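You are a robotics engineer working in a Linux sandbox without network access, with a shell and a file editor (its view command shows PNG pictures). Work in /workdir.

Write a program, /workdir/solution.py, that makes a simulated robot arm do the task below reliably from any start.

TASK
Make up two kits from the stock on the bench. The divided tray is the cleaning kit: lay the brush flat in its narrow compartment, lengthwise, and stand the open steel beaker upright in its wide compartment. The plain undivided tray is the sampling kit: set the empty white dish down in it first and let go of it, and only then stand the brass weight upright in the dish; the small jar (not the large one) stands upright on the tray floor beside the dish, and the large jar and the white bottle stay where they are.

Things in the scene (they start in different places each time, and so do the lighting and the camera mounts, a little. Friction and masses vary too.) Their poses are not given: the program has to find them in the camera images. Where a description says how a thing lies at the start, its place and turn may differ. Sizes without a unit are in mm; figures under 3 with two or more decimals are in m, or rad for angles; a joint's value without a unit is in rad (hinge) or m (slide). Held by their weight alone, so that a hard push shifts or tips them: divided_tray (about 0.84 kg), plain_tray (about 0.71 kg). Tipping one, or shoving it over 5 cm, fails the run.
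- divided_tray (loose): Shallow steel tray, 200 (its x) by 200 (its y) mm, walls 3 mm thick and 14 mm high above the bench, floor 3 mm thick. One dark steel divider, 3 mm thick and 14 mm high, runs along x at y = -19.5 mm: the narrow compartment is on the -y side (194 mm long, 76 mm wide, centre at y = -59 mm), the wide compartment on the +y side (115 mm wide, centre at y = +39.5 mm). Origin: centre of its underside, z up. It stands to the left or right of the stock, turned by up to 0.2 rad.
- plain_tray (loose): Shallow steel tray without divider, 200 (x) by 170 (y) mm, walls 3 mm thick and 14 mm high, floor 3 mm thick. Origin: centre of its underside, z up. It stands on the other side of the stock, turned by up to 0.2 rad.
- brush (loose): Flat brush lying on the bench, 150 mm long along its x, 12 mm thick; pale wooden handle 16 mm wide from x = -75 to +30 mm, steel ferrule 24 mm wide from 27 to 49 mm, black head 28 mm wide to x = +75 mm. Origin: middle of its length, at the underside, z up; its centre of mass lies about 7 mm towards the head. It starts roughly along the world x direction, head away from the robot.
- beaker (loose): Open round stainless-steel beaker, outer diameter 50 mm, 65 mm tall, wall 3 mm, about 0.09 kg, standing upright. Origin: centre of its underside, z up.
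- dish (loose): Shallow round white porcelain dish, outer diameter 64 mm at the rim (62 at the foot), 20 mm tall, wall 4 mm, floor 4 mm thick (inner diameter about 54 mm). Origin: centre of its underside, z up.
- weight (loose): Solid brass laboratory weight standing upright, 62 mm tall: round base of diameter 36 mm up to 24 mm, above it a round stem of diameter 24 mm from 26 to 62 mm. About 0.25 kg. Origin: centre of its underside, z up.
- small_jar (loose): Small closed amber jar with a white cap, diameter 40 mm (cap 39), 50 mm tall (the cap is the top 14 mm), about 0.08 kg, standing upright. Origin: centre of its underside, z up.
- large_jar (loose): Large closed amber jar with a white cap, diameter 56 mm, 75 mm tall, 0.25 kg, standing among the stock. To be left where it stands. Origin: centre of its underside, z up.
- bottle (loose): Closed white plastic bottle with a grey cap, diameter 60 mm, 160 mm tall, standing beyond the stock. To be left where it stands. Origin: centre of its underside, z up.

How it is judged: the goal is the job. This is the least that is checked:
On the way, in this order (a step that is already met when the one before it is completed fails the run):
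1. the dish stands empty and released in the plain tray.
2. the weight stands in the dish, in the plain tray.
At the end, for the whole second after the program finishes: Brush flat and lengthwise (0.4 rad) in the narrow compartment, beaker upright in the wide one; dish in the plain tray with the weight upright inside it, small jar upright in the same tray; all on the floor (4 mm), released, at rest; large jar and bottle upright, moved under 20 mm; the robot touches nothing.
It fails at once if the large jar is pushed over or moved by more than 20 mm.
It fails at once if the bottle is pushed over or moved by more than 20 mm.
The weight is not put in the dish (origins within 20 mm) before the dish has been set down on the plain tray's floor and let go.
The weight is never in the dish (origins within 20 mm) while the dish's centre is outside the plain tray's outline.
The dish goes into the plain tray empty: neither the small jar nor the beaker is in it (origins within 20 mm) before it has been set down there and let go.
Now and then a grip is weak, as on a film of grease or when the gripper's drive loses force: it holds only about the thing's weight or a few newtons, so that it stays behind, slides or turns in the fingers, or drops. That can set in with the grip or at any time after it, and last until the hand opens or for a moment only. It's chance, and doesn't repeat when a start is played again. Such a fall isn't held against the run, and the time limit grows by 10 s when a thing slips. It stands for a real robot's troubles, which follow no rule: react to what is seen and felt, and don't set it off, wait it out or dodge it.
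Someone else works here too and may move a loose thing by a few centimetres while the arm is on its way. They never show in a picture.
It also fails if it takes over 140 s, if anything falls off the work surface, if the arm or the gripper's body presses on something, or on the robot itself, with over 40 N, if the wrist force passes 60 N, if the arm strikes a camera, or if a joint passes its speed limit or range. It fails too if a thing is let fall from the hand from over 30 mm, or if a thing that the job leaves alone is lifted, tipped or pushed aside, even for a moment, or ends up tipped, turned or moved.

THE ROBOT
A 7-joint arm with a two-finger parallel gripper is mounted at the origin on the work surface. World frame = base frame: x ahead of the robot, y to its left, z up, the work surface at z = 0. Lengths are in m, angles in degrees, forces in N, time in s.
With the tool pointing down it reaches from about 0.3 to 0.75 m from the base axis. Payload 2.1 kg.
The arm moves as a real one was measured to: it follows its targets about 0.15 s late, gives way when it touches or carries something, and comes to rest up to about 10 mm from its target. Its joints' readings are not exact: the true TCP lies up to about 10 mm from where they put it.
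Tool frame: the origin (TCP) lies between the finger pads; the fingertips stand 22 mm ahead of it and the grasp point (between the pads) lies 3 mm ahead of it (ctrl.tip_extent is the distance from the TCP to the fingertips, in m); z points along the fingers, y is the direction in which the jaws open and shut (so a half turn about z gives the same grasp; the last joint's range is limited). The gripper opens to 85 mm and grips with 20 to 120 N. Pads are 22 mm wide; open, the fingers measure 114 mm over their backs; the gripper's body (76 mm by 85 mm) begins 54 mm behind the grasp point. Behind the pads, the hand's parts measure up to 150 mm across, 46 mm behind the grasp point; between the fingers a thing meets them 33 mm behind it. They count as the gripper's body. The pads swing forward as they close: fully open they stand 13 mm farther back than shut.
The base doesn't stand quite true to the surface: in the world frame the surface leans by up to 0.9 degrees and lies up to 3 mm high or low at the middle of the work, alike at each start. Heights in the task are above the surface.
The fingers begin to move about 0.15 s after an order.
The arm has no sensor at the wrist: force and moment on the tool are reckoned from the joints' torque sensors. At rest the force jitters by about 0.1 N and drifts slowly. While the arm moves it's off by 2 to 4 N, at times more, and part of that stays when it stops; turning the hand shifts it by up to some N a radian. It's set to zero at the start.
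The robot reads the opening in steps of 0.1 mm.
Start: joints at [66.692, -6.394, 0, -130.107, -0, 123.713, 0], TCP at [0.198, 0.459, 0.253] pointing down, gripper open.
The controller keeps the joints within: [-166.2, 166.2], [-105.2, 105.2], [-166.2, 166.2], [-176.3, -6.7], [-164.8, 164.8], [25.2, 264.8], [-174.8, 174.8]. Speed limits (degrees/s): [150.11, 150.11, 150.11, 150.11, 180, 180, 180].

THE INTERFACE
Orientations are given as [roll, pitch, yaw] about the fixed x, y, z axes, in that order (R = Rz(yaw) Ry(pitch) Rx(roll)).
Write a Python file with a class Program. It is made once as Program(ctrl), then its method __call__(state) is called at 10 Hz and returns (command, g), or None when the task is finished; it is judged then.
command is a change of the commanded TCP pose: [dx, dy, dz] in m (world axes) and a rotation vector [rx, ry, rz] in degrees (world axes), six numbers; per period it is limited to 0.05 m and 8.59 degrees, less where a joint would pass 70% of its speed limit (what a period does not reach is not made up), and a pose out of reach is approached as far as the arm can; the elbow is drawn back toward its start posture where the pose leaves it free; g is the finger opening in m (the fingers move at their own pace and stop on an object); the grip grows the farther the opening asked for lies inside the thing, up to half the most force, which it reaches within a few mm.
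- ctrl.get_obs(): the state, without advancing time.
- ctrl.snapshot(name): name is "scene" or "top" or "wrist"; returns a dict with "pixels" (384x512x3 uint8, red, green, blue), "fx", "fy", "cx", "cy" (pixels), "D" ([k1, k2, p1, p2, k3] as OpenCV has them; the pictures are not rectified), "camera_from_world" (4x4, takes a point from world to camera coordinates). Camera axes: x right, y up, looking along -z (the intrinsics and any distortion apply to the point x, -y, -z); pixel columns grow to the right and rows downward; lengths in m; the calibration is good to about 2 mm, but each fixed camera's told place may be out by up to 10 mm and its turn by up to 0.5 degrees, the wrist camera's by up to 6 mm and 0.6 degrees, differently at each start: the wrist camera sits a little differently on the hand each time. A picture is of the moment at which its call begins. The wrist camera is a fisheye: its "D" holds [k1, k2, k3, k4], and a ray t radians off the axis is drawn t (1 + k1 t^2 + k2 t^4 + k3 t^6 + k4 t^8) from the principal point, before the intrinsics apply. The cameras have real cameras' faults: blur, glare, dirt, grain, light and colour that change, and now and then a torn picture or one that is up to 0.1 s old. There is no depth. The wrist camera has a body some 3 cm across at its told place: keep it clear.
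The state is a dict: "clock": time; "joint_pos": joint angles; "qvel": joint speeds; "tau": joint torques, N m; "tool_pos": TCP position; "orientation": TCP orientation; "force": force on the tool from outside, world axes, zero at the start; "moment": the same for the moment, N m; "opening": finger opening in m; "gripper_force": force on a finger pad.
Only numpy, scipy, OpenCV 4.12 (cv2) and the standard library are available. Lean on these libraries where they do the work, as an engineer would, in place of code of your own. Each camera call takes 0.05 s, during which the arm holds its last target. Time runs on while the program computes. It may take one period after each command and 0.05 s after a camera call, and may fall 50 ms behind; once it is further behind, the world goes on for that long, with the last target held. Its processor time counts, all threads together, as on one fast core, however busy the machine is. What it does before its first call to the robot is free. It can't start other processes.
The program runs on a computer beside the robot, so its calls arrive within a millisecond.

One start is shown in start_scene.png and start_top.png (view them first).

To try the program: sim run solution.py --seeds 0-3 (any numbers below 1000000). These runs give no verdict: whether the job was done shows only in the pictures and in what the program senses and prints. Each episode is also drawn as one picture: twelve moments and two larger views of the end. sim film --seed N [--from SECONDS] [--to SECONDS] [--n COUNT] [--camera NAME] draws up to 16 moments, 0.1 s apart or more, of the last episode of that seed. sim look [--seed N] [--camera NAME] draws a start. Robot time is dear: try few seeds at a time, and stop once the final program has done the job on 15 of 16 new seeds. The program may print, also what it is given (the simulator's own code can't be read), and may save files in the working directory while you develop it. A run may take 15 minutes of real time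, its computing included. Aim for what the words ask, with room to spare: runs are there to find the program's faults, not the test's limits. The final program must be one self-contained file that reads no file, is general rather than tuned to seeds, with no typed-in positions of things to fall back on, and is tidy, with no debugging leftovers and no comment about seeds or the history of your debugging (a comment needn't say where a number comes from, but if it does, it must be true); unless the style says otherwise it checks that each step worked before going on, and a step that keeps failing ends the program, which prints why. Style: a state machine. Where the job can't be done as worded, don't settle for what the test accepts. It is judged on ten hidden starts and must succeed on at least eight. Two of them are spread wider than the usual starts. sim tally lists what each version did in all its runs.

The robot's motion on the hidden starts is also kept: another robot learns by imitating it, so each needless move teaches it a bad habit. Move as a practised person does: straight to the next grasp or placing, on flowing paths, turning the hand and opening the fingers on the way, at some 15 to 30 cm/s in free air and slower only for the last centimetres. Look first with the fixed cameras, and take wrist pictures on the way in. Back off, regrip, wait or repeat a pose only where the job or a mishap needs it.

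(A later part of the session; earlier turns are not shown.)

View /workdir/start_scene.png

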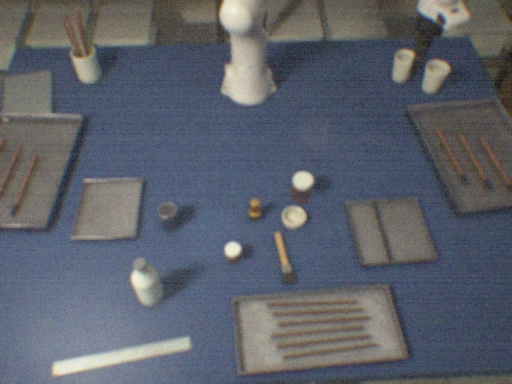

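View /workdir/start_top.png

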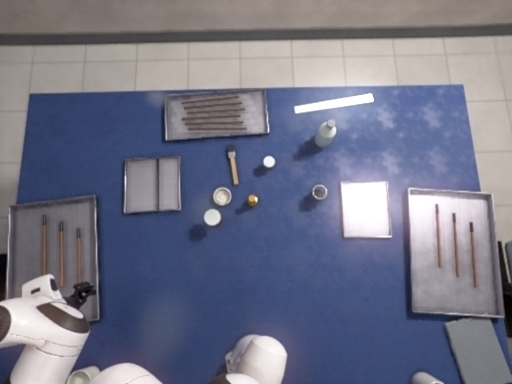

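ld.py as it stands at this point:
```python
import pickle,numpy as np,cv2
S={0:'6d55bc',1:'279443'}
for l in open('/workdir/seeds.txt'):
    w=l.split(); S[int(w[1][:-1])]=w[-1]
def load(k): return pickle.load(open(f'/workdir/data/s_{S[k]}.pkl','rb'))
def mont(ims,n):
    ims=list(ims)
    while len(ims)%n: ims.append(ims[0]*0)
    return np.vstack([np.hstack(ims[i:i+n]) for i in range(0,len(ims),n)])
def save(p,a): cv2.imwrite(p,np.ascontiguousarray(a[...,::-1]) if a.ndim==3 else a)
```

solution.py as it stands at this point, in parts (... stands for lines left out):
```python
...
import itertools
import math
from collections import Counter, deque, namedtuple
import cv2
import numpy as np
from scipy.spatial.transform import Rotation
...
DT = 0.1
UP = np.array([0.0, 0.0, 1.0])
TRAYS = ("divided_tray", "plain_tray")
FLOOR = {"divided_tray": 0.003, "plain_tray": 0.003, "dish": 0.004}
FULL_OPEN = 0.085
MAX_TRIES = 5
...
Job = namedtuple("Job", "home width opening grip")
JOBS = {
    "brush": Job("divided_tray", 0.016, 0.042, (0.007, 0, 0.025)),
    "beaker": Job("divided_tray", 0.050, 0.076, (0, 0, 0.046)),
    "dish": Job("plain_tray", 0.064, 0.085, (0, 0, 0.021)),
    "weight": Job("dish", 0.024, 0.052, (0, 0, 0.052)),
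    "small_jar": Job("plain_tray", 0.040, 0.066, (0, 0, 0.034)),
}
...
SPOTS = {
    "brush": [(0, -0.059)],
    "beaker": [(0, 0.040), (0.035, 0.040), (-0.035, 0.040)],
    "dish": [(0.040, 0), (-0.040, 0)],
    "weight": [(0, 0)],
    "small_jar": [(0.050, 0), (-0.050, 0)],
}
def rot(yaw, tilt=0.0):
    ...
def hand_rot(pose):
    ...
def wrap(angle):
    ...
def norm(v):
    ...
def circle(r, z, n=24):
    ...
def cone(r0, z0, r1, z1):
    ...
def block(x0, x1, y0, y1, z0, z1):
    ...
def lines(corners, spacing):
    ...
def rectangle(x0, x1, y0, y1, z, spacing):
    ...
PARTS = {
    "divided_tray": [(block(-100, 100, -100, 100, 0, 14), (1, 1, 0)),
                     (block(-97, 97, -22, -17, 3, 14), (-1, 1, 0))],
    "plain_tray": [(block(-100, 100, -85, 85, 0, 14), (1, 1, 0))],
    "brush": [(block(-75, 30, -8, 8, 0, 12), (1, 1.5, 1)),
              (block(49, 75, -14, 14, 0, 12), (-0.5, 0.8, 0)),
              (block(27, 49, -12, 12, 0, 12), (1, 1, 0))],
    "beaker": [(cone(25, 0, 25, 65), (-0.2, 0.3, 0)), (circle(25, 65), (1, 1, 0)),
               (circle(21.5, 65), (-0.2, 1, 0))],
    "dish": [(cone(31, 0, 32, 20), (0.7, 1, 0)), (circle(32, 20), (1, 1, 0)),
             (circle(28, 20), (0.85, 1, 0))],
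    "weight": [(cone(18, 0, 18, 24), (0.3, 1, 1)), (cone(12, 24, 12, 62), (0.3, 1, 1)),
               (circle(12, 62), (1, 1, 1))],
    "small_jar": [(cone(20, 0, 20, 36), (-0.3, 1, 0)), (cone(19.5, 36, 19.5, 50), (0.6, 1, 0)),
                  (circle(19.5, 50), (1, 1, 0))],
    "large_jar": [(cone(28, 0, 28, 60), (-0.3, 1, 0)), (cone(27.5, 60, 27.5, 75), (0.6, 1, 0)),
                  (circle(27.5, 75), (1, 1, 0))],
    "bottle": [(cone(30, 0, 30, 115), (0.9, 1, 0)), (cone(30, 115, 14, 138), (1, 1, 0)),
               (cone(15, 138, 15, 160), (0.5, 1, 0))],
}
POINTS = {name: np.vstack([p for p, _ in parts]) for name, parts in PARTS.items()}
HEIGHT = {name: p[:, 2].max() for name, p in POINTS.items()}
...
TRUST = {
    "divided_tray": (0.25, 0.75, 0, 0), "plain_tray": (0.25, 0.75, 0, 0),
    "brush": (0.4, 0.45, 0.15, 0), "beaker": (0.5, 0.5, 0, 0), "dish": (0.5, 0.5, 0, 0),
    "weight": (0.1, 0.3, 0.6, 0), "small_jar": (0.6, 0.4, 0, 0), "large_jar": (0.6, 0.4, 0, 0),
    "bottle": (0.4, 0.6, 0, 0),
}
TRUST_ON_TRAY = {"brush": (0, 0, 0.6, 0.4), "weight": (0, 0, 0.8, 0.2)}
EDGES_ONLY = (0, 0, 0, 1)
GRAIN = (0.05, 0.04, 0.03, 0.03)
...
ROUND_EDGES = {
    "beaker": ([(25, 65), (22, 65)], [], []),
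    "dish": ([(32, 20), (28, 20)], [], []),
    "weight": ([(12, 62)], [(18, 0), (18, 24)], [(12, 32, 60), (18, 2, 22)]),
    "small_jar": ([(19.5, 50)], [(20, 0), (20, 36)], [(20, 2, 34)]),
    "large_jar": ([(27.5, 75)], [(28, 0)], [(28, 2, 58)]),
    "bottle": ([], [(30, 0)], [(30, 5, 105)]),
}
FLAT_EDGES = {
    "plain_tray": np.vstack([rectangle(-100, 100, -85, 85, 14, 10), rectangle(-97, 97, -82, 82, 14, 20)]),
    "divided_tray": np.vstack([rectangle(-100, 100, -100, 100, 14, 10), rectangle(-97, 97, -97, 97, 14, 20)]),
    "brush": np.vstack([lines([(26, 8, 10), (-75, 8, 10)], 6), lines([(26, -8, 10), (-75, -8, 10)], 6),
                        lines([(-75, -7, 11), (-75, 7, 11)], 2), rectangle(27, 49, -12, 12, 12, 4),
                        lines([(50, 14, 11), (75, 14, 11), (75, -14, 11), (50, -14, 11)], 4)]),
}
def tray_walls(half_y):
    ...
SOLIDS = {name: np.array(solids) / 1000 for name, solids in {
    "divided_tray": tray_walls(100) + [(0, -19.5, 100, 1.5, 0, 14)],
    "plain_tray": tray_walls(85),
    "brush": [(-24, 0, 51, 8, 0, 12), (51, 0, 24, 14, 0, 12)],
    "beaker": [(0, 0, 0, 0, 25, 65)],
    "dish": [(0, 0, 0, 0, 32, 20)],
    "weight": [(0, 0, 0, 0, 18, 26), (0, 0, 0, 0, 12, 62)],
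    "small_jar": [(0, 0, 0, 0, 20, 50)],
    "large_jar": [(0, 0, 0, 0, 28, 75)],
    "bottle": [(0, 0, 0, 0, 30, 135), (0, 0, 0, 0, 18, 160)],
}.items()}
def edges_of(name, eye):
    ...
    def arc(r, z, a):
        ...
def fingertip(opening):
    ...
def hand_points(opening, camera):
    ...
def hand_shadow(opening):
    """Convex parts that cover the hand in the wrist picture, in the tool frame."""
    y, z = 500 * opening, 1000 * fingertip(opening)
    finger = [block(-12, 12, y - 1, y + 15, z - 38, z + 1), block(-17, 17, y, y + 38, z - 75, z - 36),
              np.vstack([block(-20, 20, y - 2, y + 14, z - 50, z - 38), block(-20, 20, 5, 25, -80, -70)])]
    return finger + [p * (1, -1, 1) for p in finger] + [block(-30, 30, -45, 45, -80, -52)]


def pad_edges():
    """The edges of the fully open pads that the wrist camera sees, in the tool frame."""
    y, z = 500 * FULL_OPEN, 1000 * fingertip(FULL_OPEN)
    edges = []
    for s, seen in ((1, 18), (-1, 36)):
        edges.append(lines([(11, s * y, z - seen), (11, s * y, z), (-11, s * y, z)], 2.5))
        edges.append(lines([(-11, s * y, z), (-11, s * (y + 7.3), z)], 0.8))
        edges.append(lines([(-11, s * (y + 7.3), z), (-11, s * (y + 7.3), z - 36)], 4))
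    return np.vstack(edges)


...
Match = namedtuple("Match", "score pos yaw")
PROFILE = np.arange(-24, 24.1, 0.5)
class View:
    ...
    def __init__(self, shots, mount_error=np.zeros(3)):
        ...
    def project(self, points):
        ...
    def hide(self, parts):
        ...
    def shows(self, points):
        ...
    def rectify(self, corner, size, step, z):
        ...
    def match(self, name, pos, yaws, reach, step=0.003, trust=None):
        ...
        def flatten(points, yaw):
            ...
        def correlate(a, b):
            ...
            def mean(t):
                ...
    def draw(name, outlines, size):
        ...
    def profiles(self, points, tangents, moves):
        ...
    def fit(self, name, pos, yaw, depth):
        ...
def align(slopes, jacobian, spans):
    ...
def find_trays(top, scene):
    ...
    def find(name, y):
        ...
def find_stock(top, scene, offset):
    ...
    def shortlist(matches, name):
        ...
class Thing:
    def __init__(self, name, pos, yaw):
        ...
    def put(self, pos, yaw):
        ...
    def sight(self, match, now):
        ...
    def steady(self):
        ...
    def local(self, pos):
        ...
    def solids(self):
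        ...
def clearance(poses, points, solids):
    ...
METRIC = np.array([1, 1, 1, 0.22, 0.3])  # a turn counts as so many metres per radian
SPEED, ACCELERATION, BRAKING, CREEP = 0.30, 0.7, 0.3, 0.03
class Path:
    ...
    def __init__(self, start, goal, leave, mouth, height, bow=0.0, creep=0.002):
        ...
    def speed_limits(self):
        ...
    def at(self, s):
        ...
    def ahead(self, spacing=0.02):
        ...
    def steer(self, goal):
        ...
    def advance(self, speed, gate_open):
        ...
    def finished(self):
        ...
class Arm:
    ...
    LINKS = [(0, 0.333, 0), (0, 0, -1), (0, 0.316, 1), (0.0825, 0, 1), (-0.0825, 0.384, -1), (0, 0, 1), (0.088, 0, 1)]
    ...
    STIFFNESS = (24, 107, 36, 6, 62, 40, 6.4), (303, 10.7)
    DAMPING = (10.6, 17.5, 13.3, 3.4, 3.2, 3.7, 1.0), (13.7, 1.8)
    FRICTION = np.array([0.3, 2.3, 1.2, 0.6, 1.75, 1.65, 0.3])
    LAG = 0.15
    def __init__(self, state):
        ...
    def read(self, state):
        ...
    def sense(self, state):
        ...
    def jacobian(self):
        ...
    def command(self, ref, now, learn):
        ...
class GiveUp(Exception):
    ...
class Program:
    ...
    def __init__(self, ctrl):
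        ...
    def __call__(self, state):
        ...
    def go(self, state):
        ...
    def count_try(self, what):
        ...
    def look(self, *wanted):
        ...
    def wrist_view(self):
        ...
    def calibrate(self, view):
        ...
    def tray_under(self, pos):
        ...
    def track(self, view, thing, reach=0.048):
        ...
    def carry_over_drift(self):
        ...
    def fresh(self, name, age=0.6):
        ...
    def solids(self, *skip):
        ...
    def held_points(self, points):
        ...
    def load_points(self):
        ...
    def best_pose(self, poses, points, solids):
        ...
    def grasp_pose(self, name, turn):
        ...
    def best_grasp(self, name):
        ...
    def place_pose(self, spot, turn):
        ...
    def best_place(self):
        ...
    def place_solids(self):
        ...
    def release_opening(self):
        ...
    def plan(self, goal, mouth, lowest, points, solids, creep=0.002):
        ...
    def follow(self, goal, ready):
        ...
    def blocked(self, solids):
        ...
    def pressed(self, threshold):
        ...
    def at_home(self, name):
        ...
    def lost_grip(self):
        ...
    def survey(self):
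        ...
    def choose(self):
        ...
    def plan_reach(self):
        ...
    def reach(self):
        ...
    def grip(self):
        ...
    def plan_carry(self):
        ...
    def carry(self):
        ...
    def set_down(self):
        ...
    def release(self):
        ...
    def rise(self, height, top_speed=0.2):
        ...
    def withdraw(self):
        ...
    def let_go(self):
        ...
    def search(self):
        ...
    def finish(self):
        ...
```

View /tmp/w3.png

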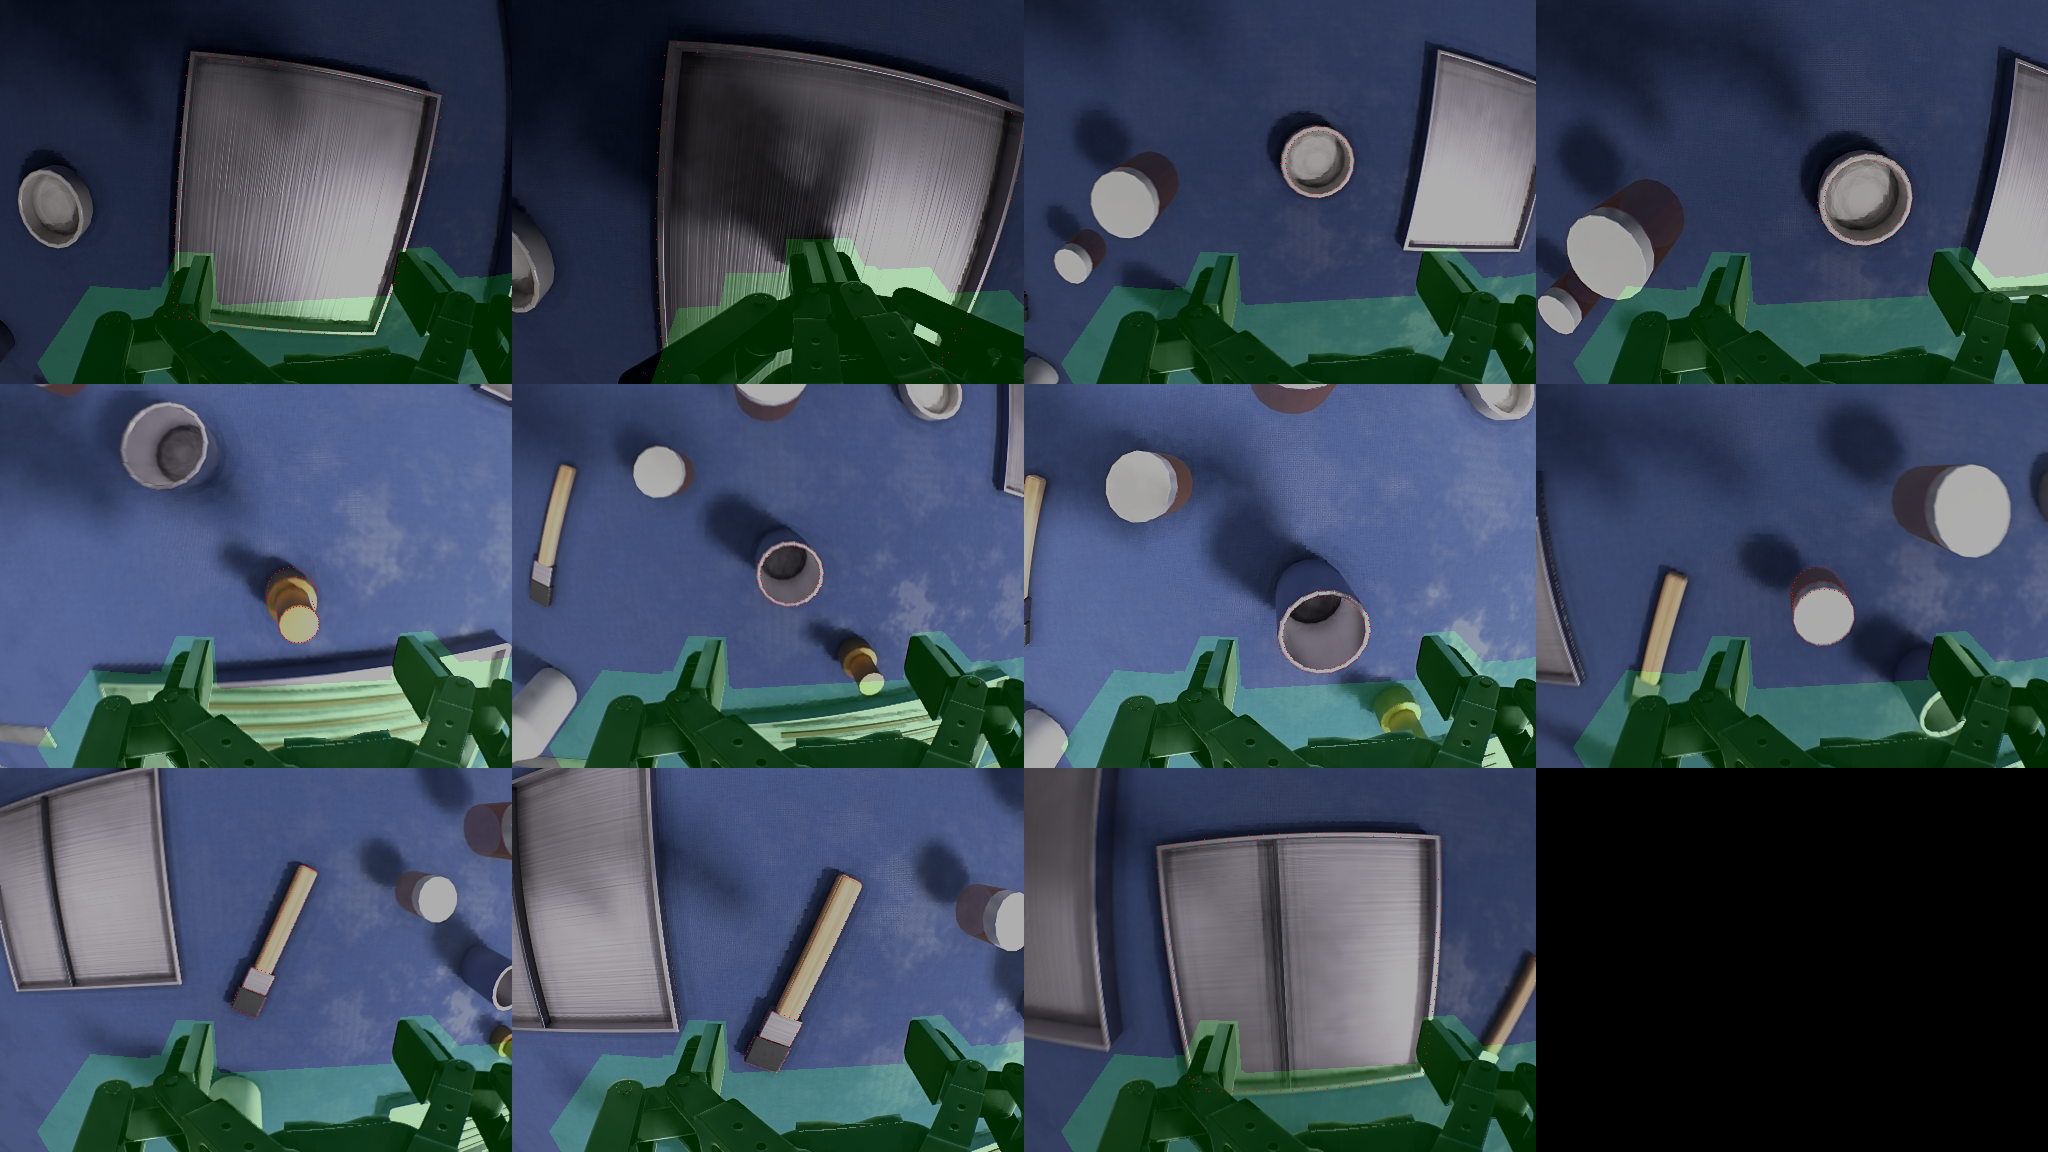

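```bash
cd /workdir; cat > t6.py <<'E'
from ld import *
import solution as s,time
np.set_printoptions(precision=1,suppress=True,linewidth=200)
R=[]
for k in range(26):
    d=load(k);a=s.Arm(d['st']);v=s.View(d['wrist']);e=s.pad_edges()
    sh,q=s.align(*v.profiles(e[:,:3]@a.R.T+a.pos,e[:,3:]@a.R.T,-a.R.T),[np.linspace(-.010,.010,21)]*3);R.append(sh*1e3);print(k,sh*1e3,round(q,2))
print(np.mean(R,0),np.std(R,0))
ims=[]
for k,me in ((3,[.3,.9,6.1]),(4,[1.3,.7,-.5])):
  f,log,shots=pickle.load(open(f'data/p1_{S[k]}.pkl','rb'))
  print([(round(l[0]['tool_pos'][2]*1e3,1).item(),round(l[0]['force'][2],1).item()) for l in log if l[0]['gripper_force']>1])
  for tag,st,cur in shots:
    if tag in('touch','50') or tag=='beaker' and st['tool_pos'][2]<.11:
      a=s.Arm(st);v=s.View([cur],a.R@me/1e3)
      im=cv2.resize((255*(cur['pixels']/190).clip(0,1)**.5).astype('u1'),None,fx=4,fy=4,interpolation=2)
      z=s.fingertip(a.opening)*1e3;w=a.opening*500
      for sg in(1,-1):
        for y in (w,w+7.3):
          P=np.array([[-11,y*sg,z],[11,y*sg,z],[11,y*sg,z-37.5],[-11,y*sg,z-37.5]])/1e3
          cv2.polylines(im,[(v.project(P@a.R.T+a.pos)*4+1.5).round().astype('i4')],True,(255,0,0))
      ims.append(im[220*4:340*4,200*4:450*4])
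save('/tmp/a.png',mont(ims,2))
E
python3 t6.py
```

View /tmp/a.png

```text
0 [ 1.2 -0.2  6.5] 0.49
1 [-2.7 -4.   2.8] 0.57
2 [-5.1  0.9  2.5] 0.63
3 [-4.8 -1.2 -3.7] 0.73
4 [ 1.7  0.8 -0. ] 0.75
5 [4.2 1.9 1.9] 0.63
6 [1.  2.  5.4] 0.64
7 [-1.5 -1.9  2.1] 0.67
8 [-2.2 -1.8  4.2] 0.64
9 [-0.1  3.   5.4] 0.55
10 [-2.9 -3.3  1.7] 0.6
11 [-4.6  1.9  1.7] 0.67
12 [-3.8 -1.9 -3.3] 0.67
13 [0.9 3.  3.9] 0.56
14 [-7.6  0.2 -4.6] 0.72
15 [-0.2 -5.7  5.3] 0.57
16 [-4.3 -1.   5.1] 0.63
17 [ 3.1 -0.8  5.9] 0.75
18 [-8.3 -0.4 -0.8] 0.68
19 [-2.3 -3.1  1.2] 0.73
20 [0.7 0.8 7. ] 0.67
21 [1.7 0.3 4.6] 0.76
22 [-6.1 -0.2 -6.1] 0.65
23 [-1.3  1.   9.1] 0.63
24 [ 2.8 -4.8 -2. ] 0.59
25 [-2.7 -3.8  2.3] 0.64
[-1.7 -0.7  2.2] [3.3 2.3 3.8]
[(27.4, 3.2), (27.4, 4.5), (27.3, 6.0), (27.3, 8.0), (27.2, 10.0), (27.2, 12.3), (27.1, 14.6), (27.1, 17.0), (27.0, 18.6), (27.0, 19.1), (27.0, 19.6), (27.0, 20.3), (27.0, 20.8), (27.1, 16.1)]
[(36.0, 5.6), (36.0, 5.8), (35.9, 7.3), (35.9, 8.9), (35.8, 10.8), (35.7, 12.5), (35.6, 14.6), (35.6, 16.8), (35.5, 18.3), (35.5, 18.7), (35.5, 18.8), (35.5, 19.0), (35.5, 19.4), (35.6, 16.6)]
```

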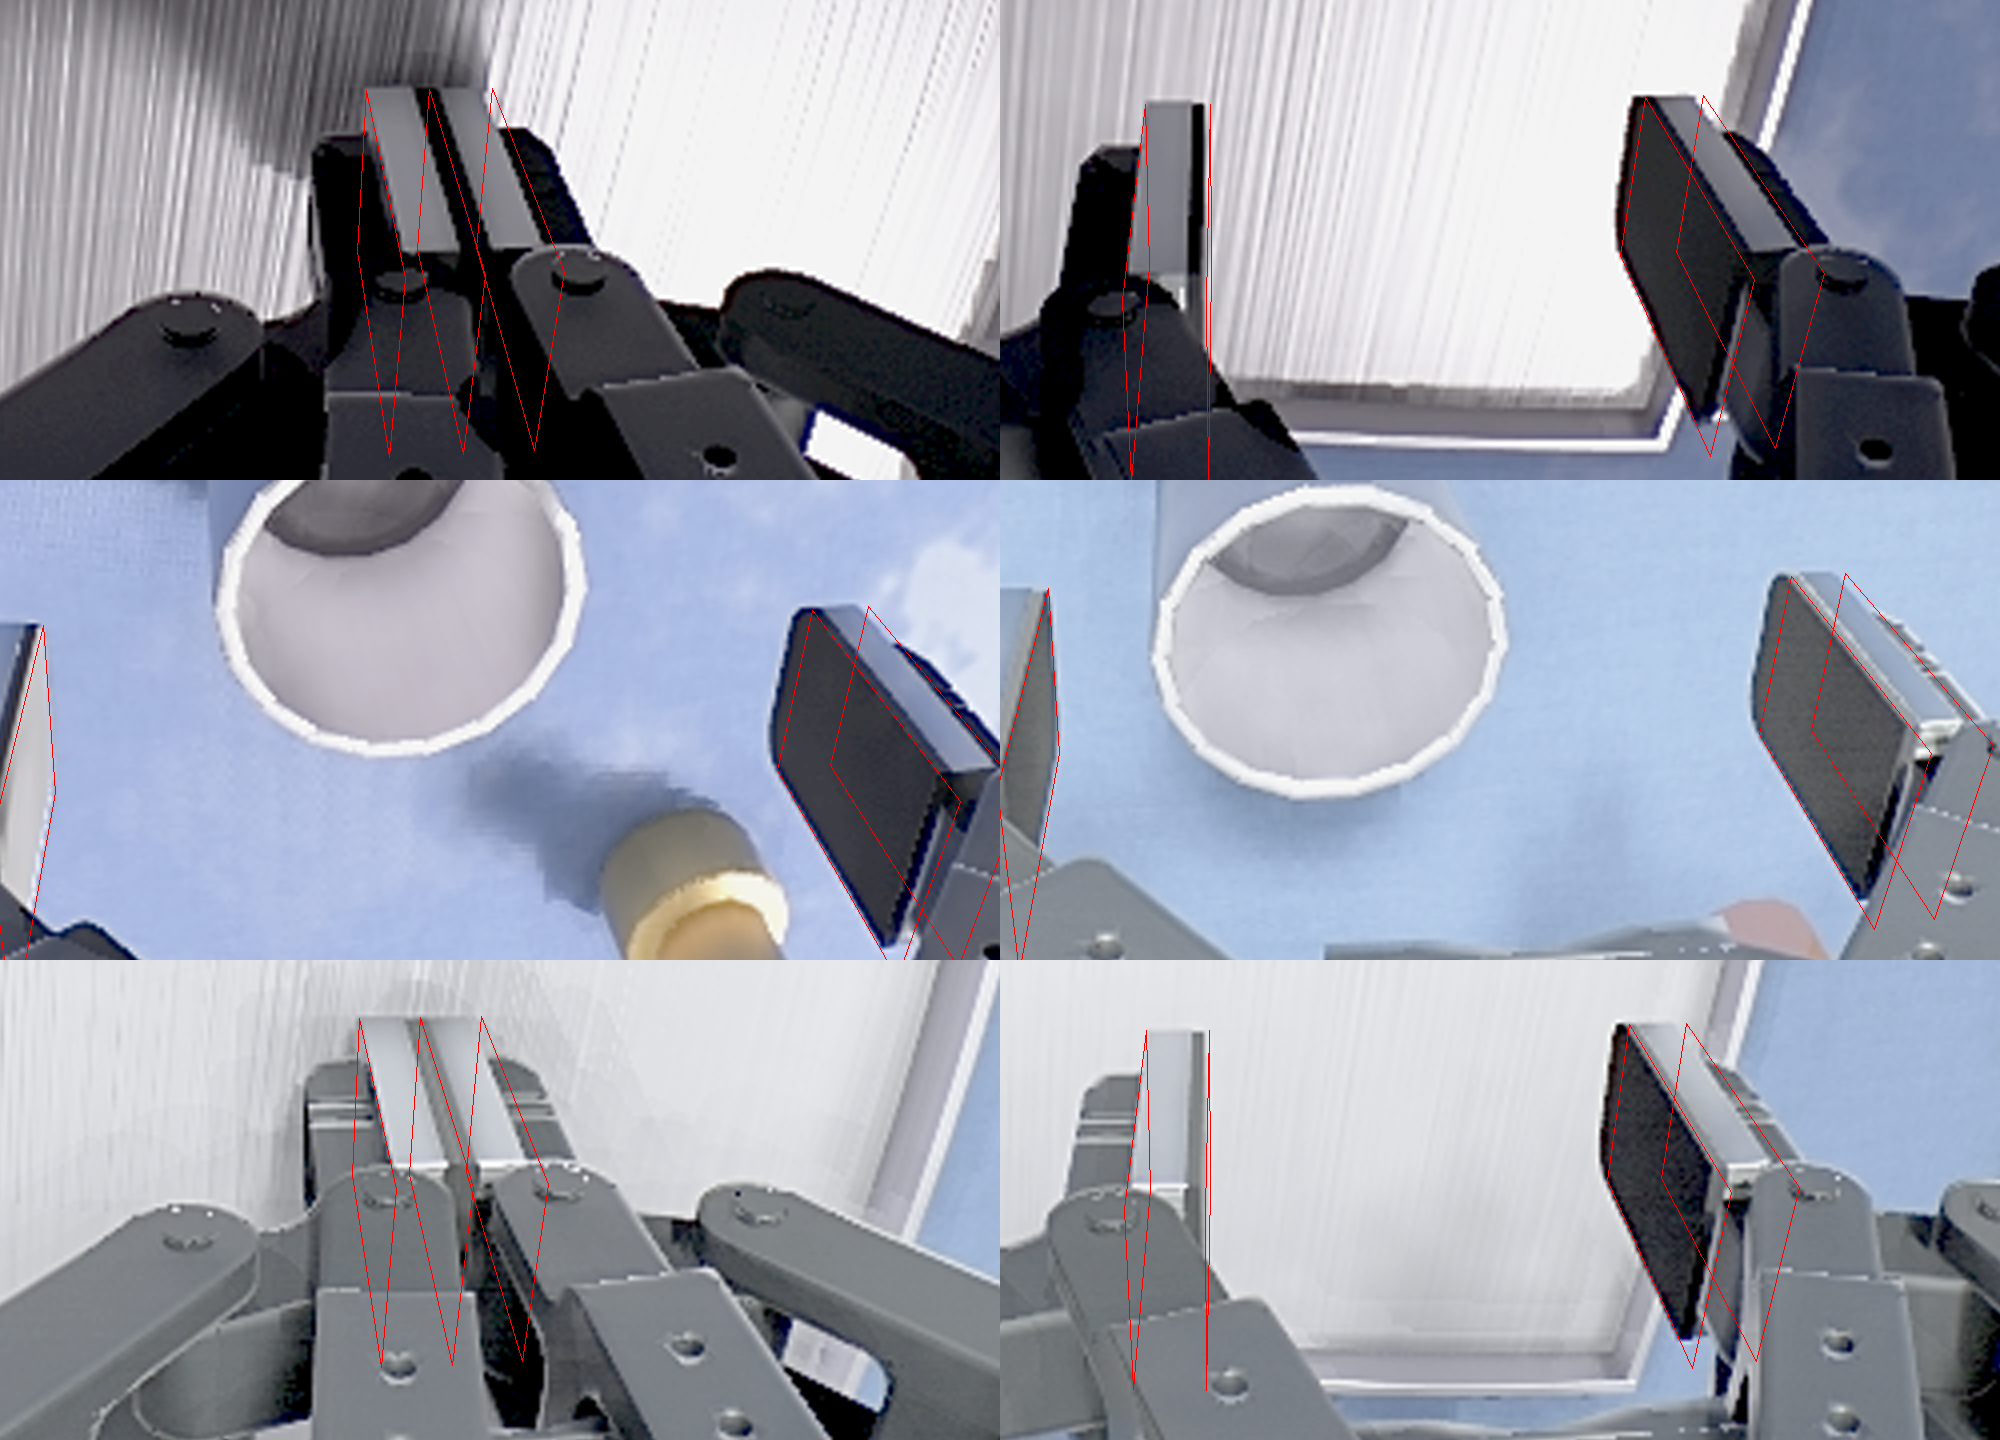

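```bash
cd /workdir; python3 - <<'E'
s=open('solution.py').read()
s=s.replace('''    y, z = 500 * FULL_OPEN, 1000 * fingertip(FULL_OPEN)
    edges = []
    for s, seen in ((1, 18), (-1, 36)):''','''    y, z = 500 * FULL_OPEN, 1000 * fingertip(FULL_OPEN) - 4.5  # they show shorter than they touch
    edges = []
    for s, seen in ((1, 16), (-1, 32)):''')
s=s.replace("(-11, s * (y + 7.3), z - 36)], 4))","(-11, s * (y + 7.3), z - 32)], 4))")
a=s.index("    finger = [block(-12");b=s.index("def pad_edges")
s=s[:a]+'''    finger = [block(-12, 12, y - 1, y + 15, z - 42, z - 4), block(-13, 13, y, y + 42, z - 80, z - 42),
              np.vstack([block(-16, 16, y - 2, y + 16, z - 55, z - 42), block(-20, 20, 3, 25, -85, -78)])]
    return finger + [p * (1, -1, 1) for p in finger] + [block(-15, 15, -45, 45, -100, -60)]


'''+s[b:]
open('solution.py','w').write(s)
E
cat > run.sh <<'E'
cat solution.py dev_tail.py > dev.py; sim run dev.py --seeds $1 | grep -v drawn
E
cat > tl.py <<'E'
import pickle,sys,numpy as np
np.set_printoptions(precision=1,suppress=True,linewidth=220)
log,shots=pickle.load(open(f'runs/{sys.argv[1]}.pkl','rb'));a,b=float(sys.argv[2]),float(sys.argv[3])
for l in log:
    st=l['st']
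    if a<=st['clock']<=b:
        ev=[e for s in shots if st['clock']<=s['st']['clock']<=l['t1']-.01 for e in s['ev']]
        print('%.2f %-8s'%(st['clock'],l['state']),(l['ref'][:3]*1e3).round().astype(int),'%.0f'%np.degrees(l['ref'][3]),'z%.0f'%(st['tool_pos'][2]*1e3),'e',l['err'][:3]*1e3,'%.1f'%np.degrees(np.linalg.norm(l['err'][3:])),'F',st['force'].round().astype(int),'o%.1f/%.0f'%(st['opening']*1e3,st['gripper_force']),'%dms'%(l['cpu']*1e3),' '.join(('%s:%s%.2f'%(t,n[:3],m[0]) if t!='s' else str((m[1]*1e3).round().astype(int))) for t,n,m in ev))
E
bash run.sh 4
```

```text
seed 4: stopped at 49.13 s: the program stopped with an error, or used up its computing time (49.13 s, 0.53 s of it while the program computed)
  peaks (forces smoothed over 0.04 s; joint_speed as a share of its limit): {'wrist_N': 11.05, 'joint_speed': 0.4}
  printed:
    Traceback (most recent call last):
      File "/workdir/dev.py", line 1099, in __call__
        pickle.dump((s.log,s.shots),open(f'runs/{s.h}.pkl','wb'))
        ~~~~~~~~~~~^^^^^^^^^^^^^^^^^^^^^^^^^^^^^^^^^^^^^^^^^^^^^^
    OSError: [Errno 27] File too large
    The brush is not held.
    e88ded mount [ 1.5  0.9 -4.2] 6 0.0 reach:dish | 5.2 search | 6.7 reach:dish | 8.2 grip | 13.9 reach:small_jar | 17.1 grip | 21.6 reach:beaker | 24.2 grip | 29.4 reach:brush | 32.4 grip | 33.1 let_go | 33.5 search | 34.4 reach:weight | 36.1 grip | 40.8 reach:brush | 44.7 grip | 48.6 finish | 49.1 END
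    final {'brush': [2, -60, 10], 'beaker': [43, 37, 1], 'dish': [46, -4, -4], 'weight': [3, 2, 3], 'small_jar': [-53, -3, -4]}
1 run
```

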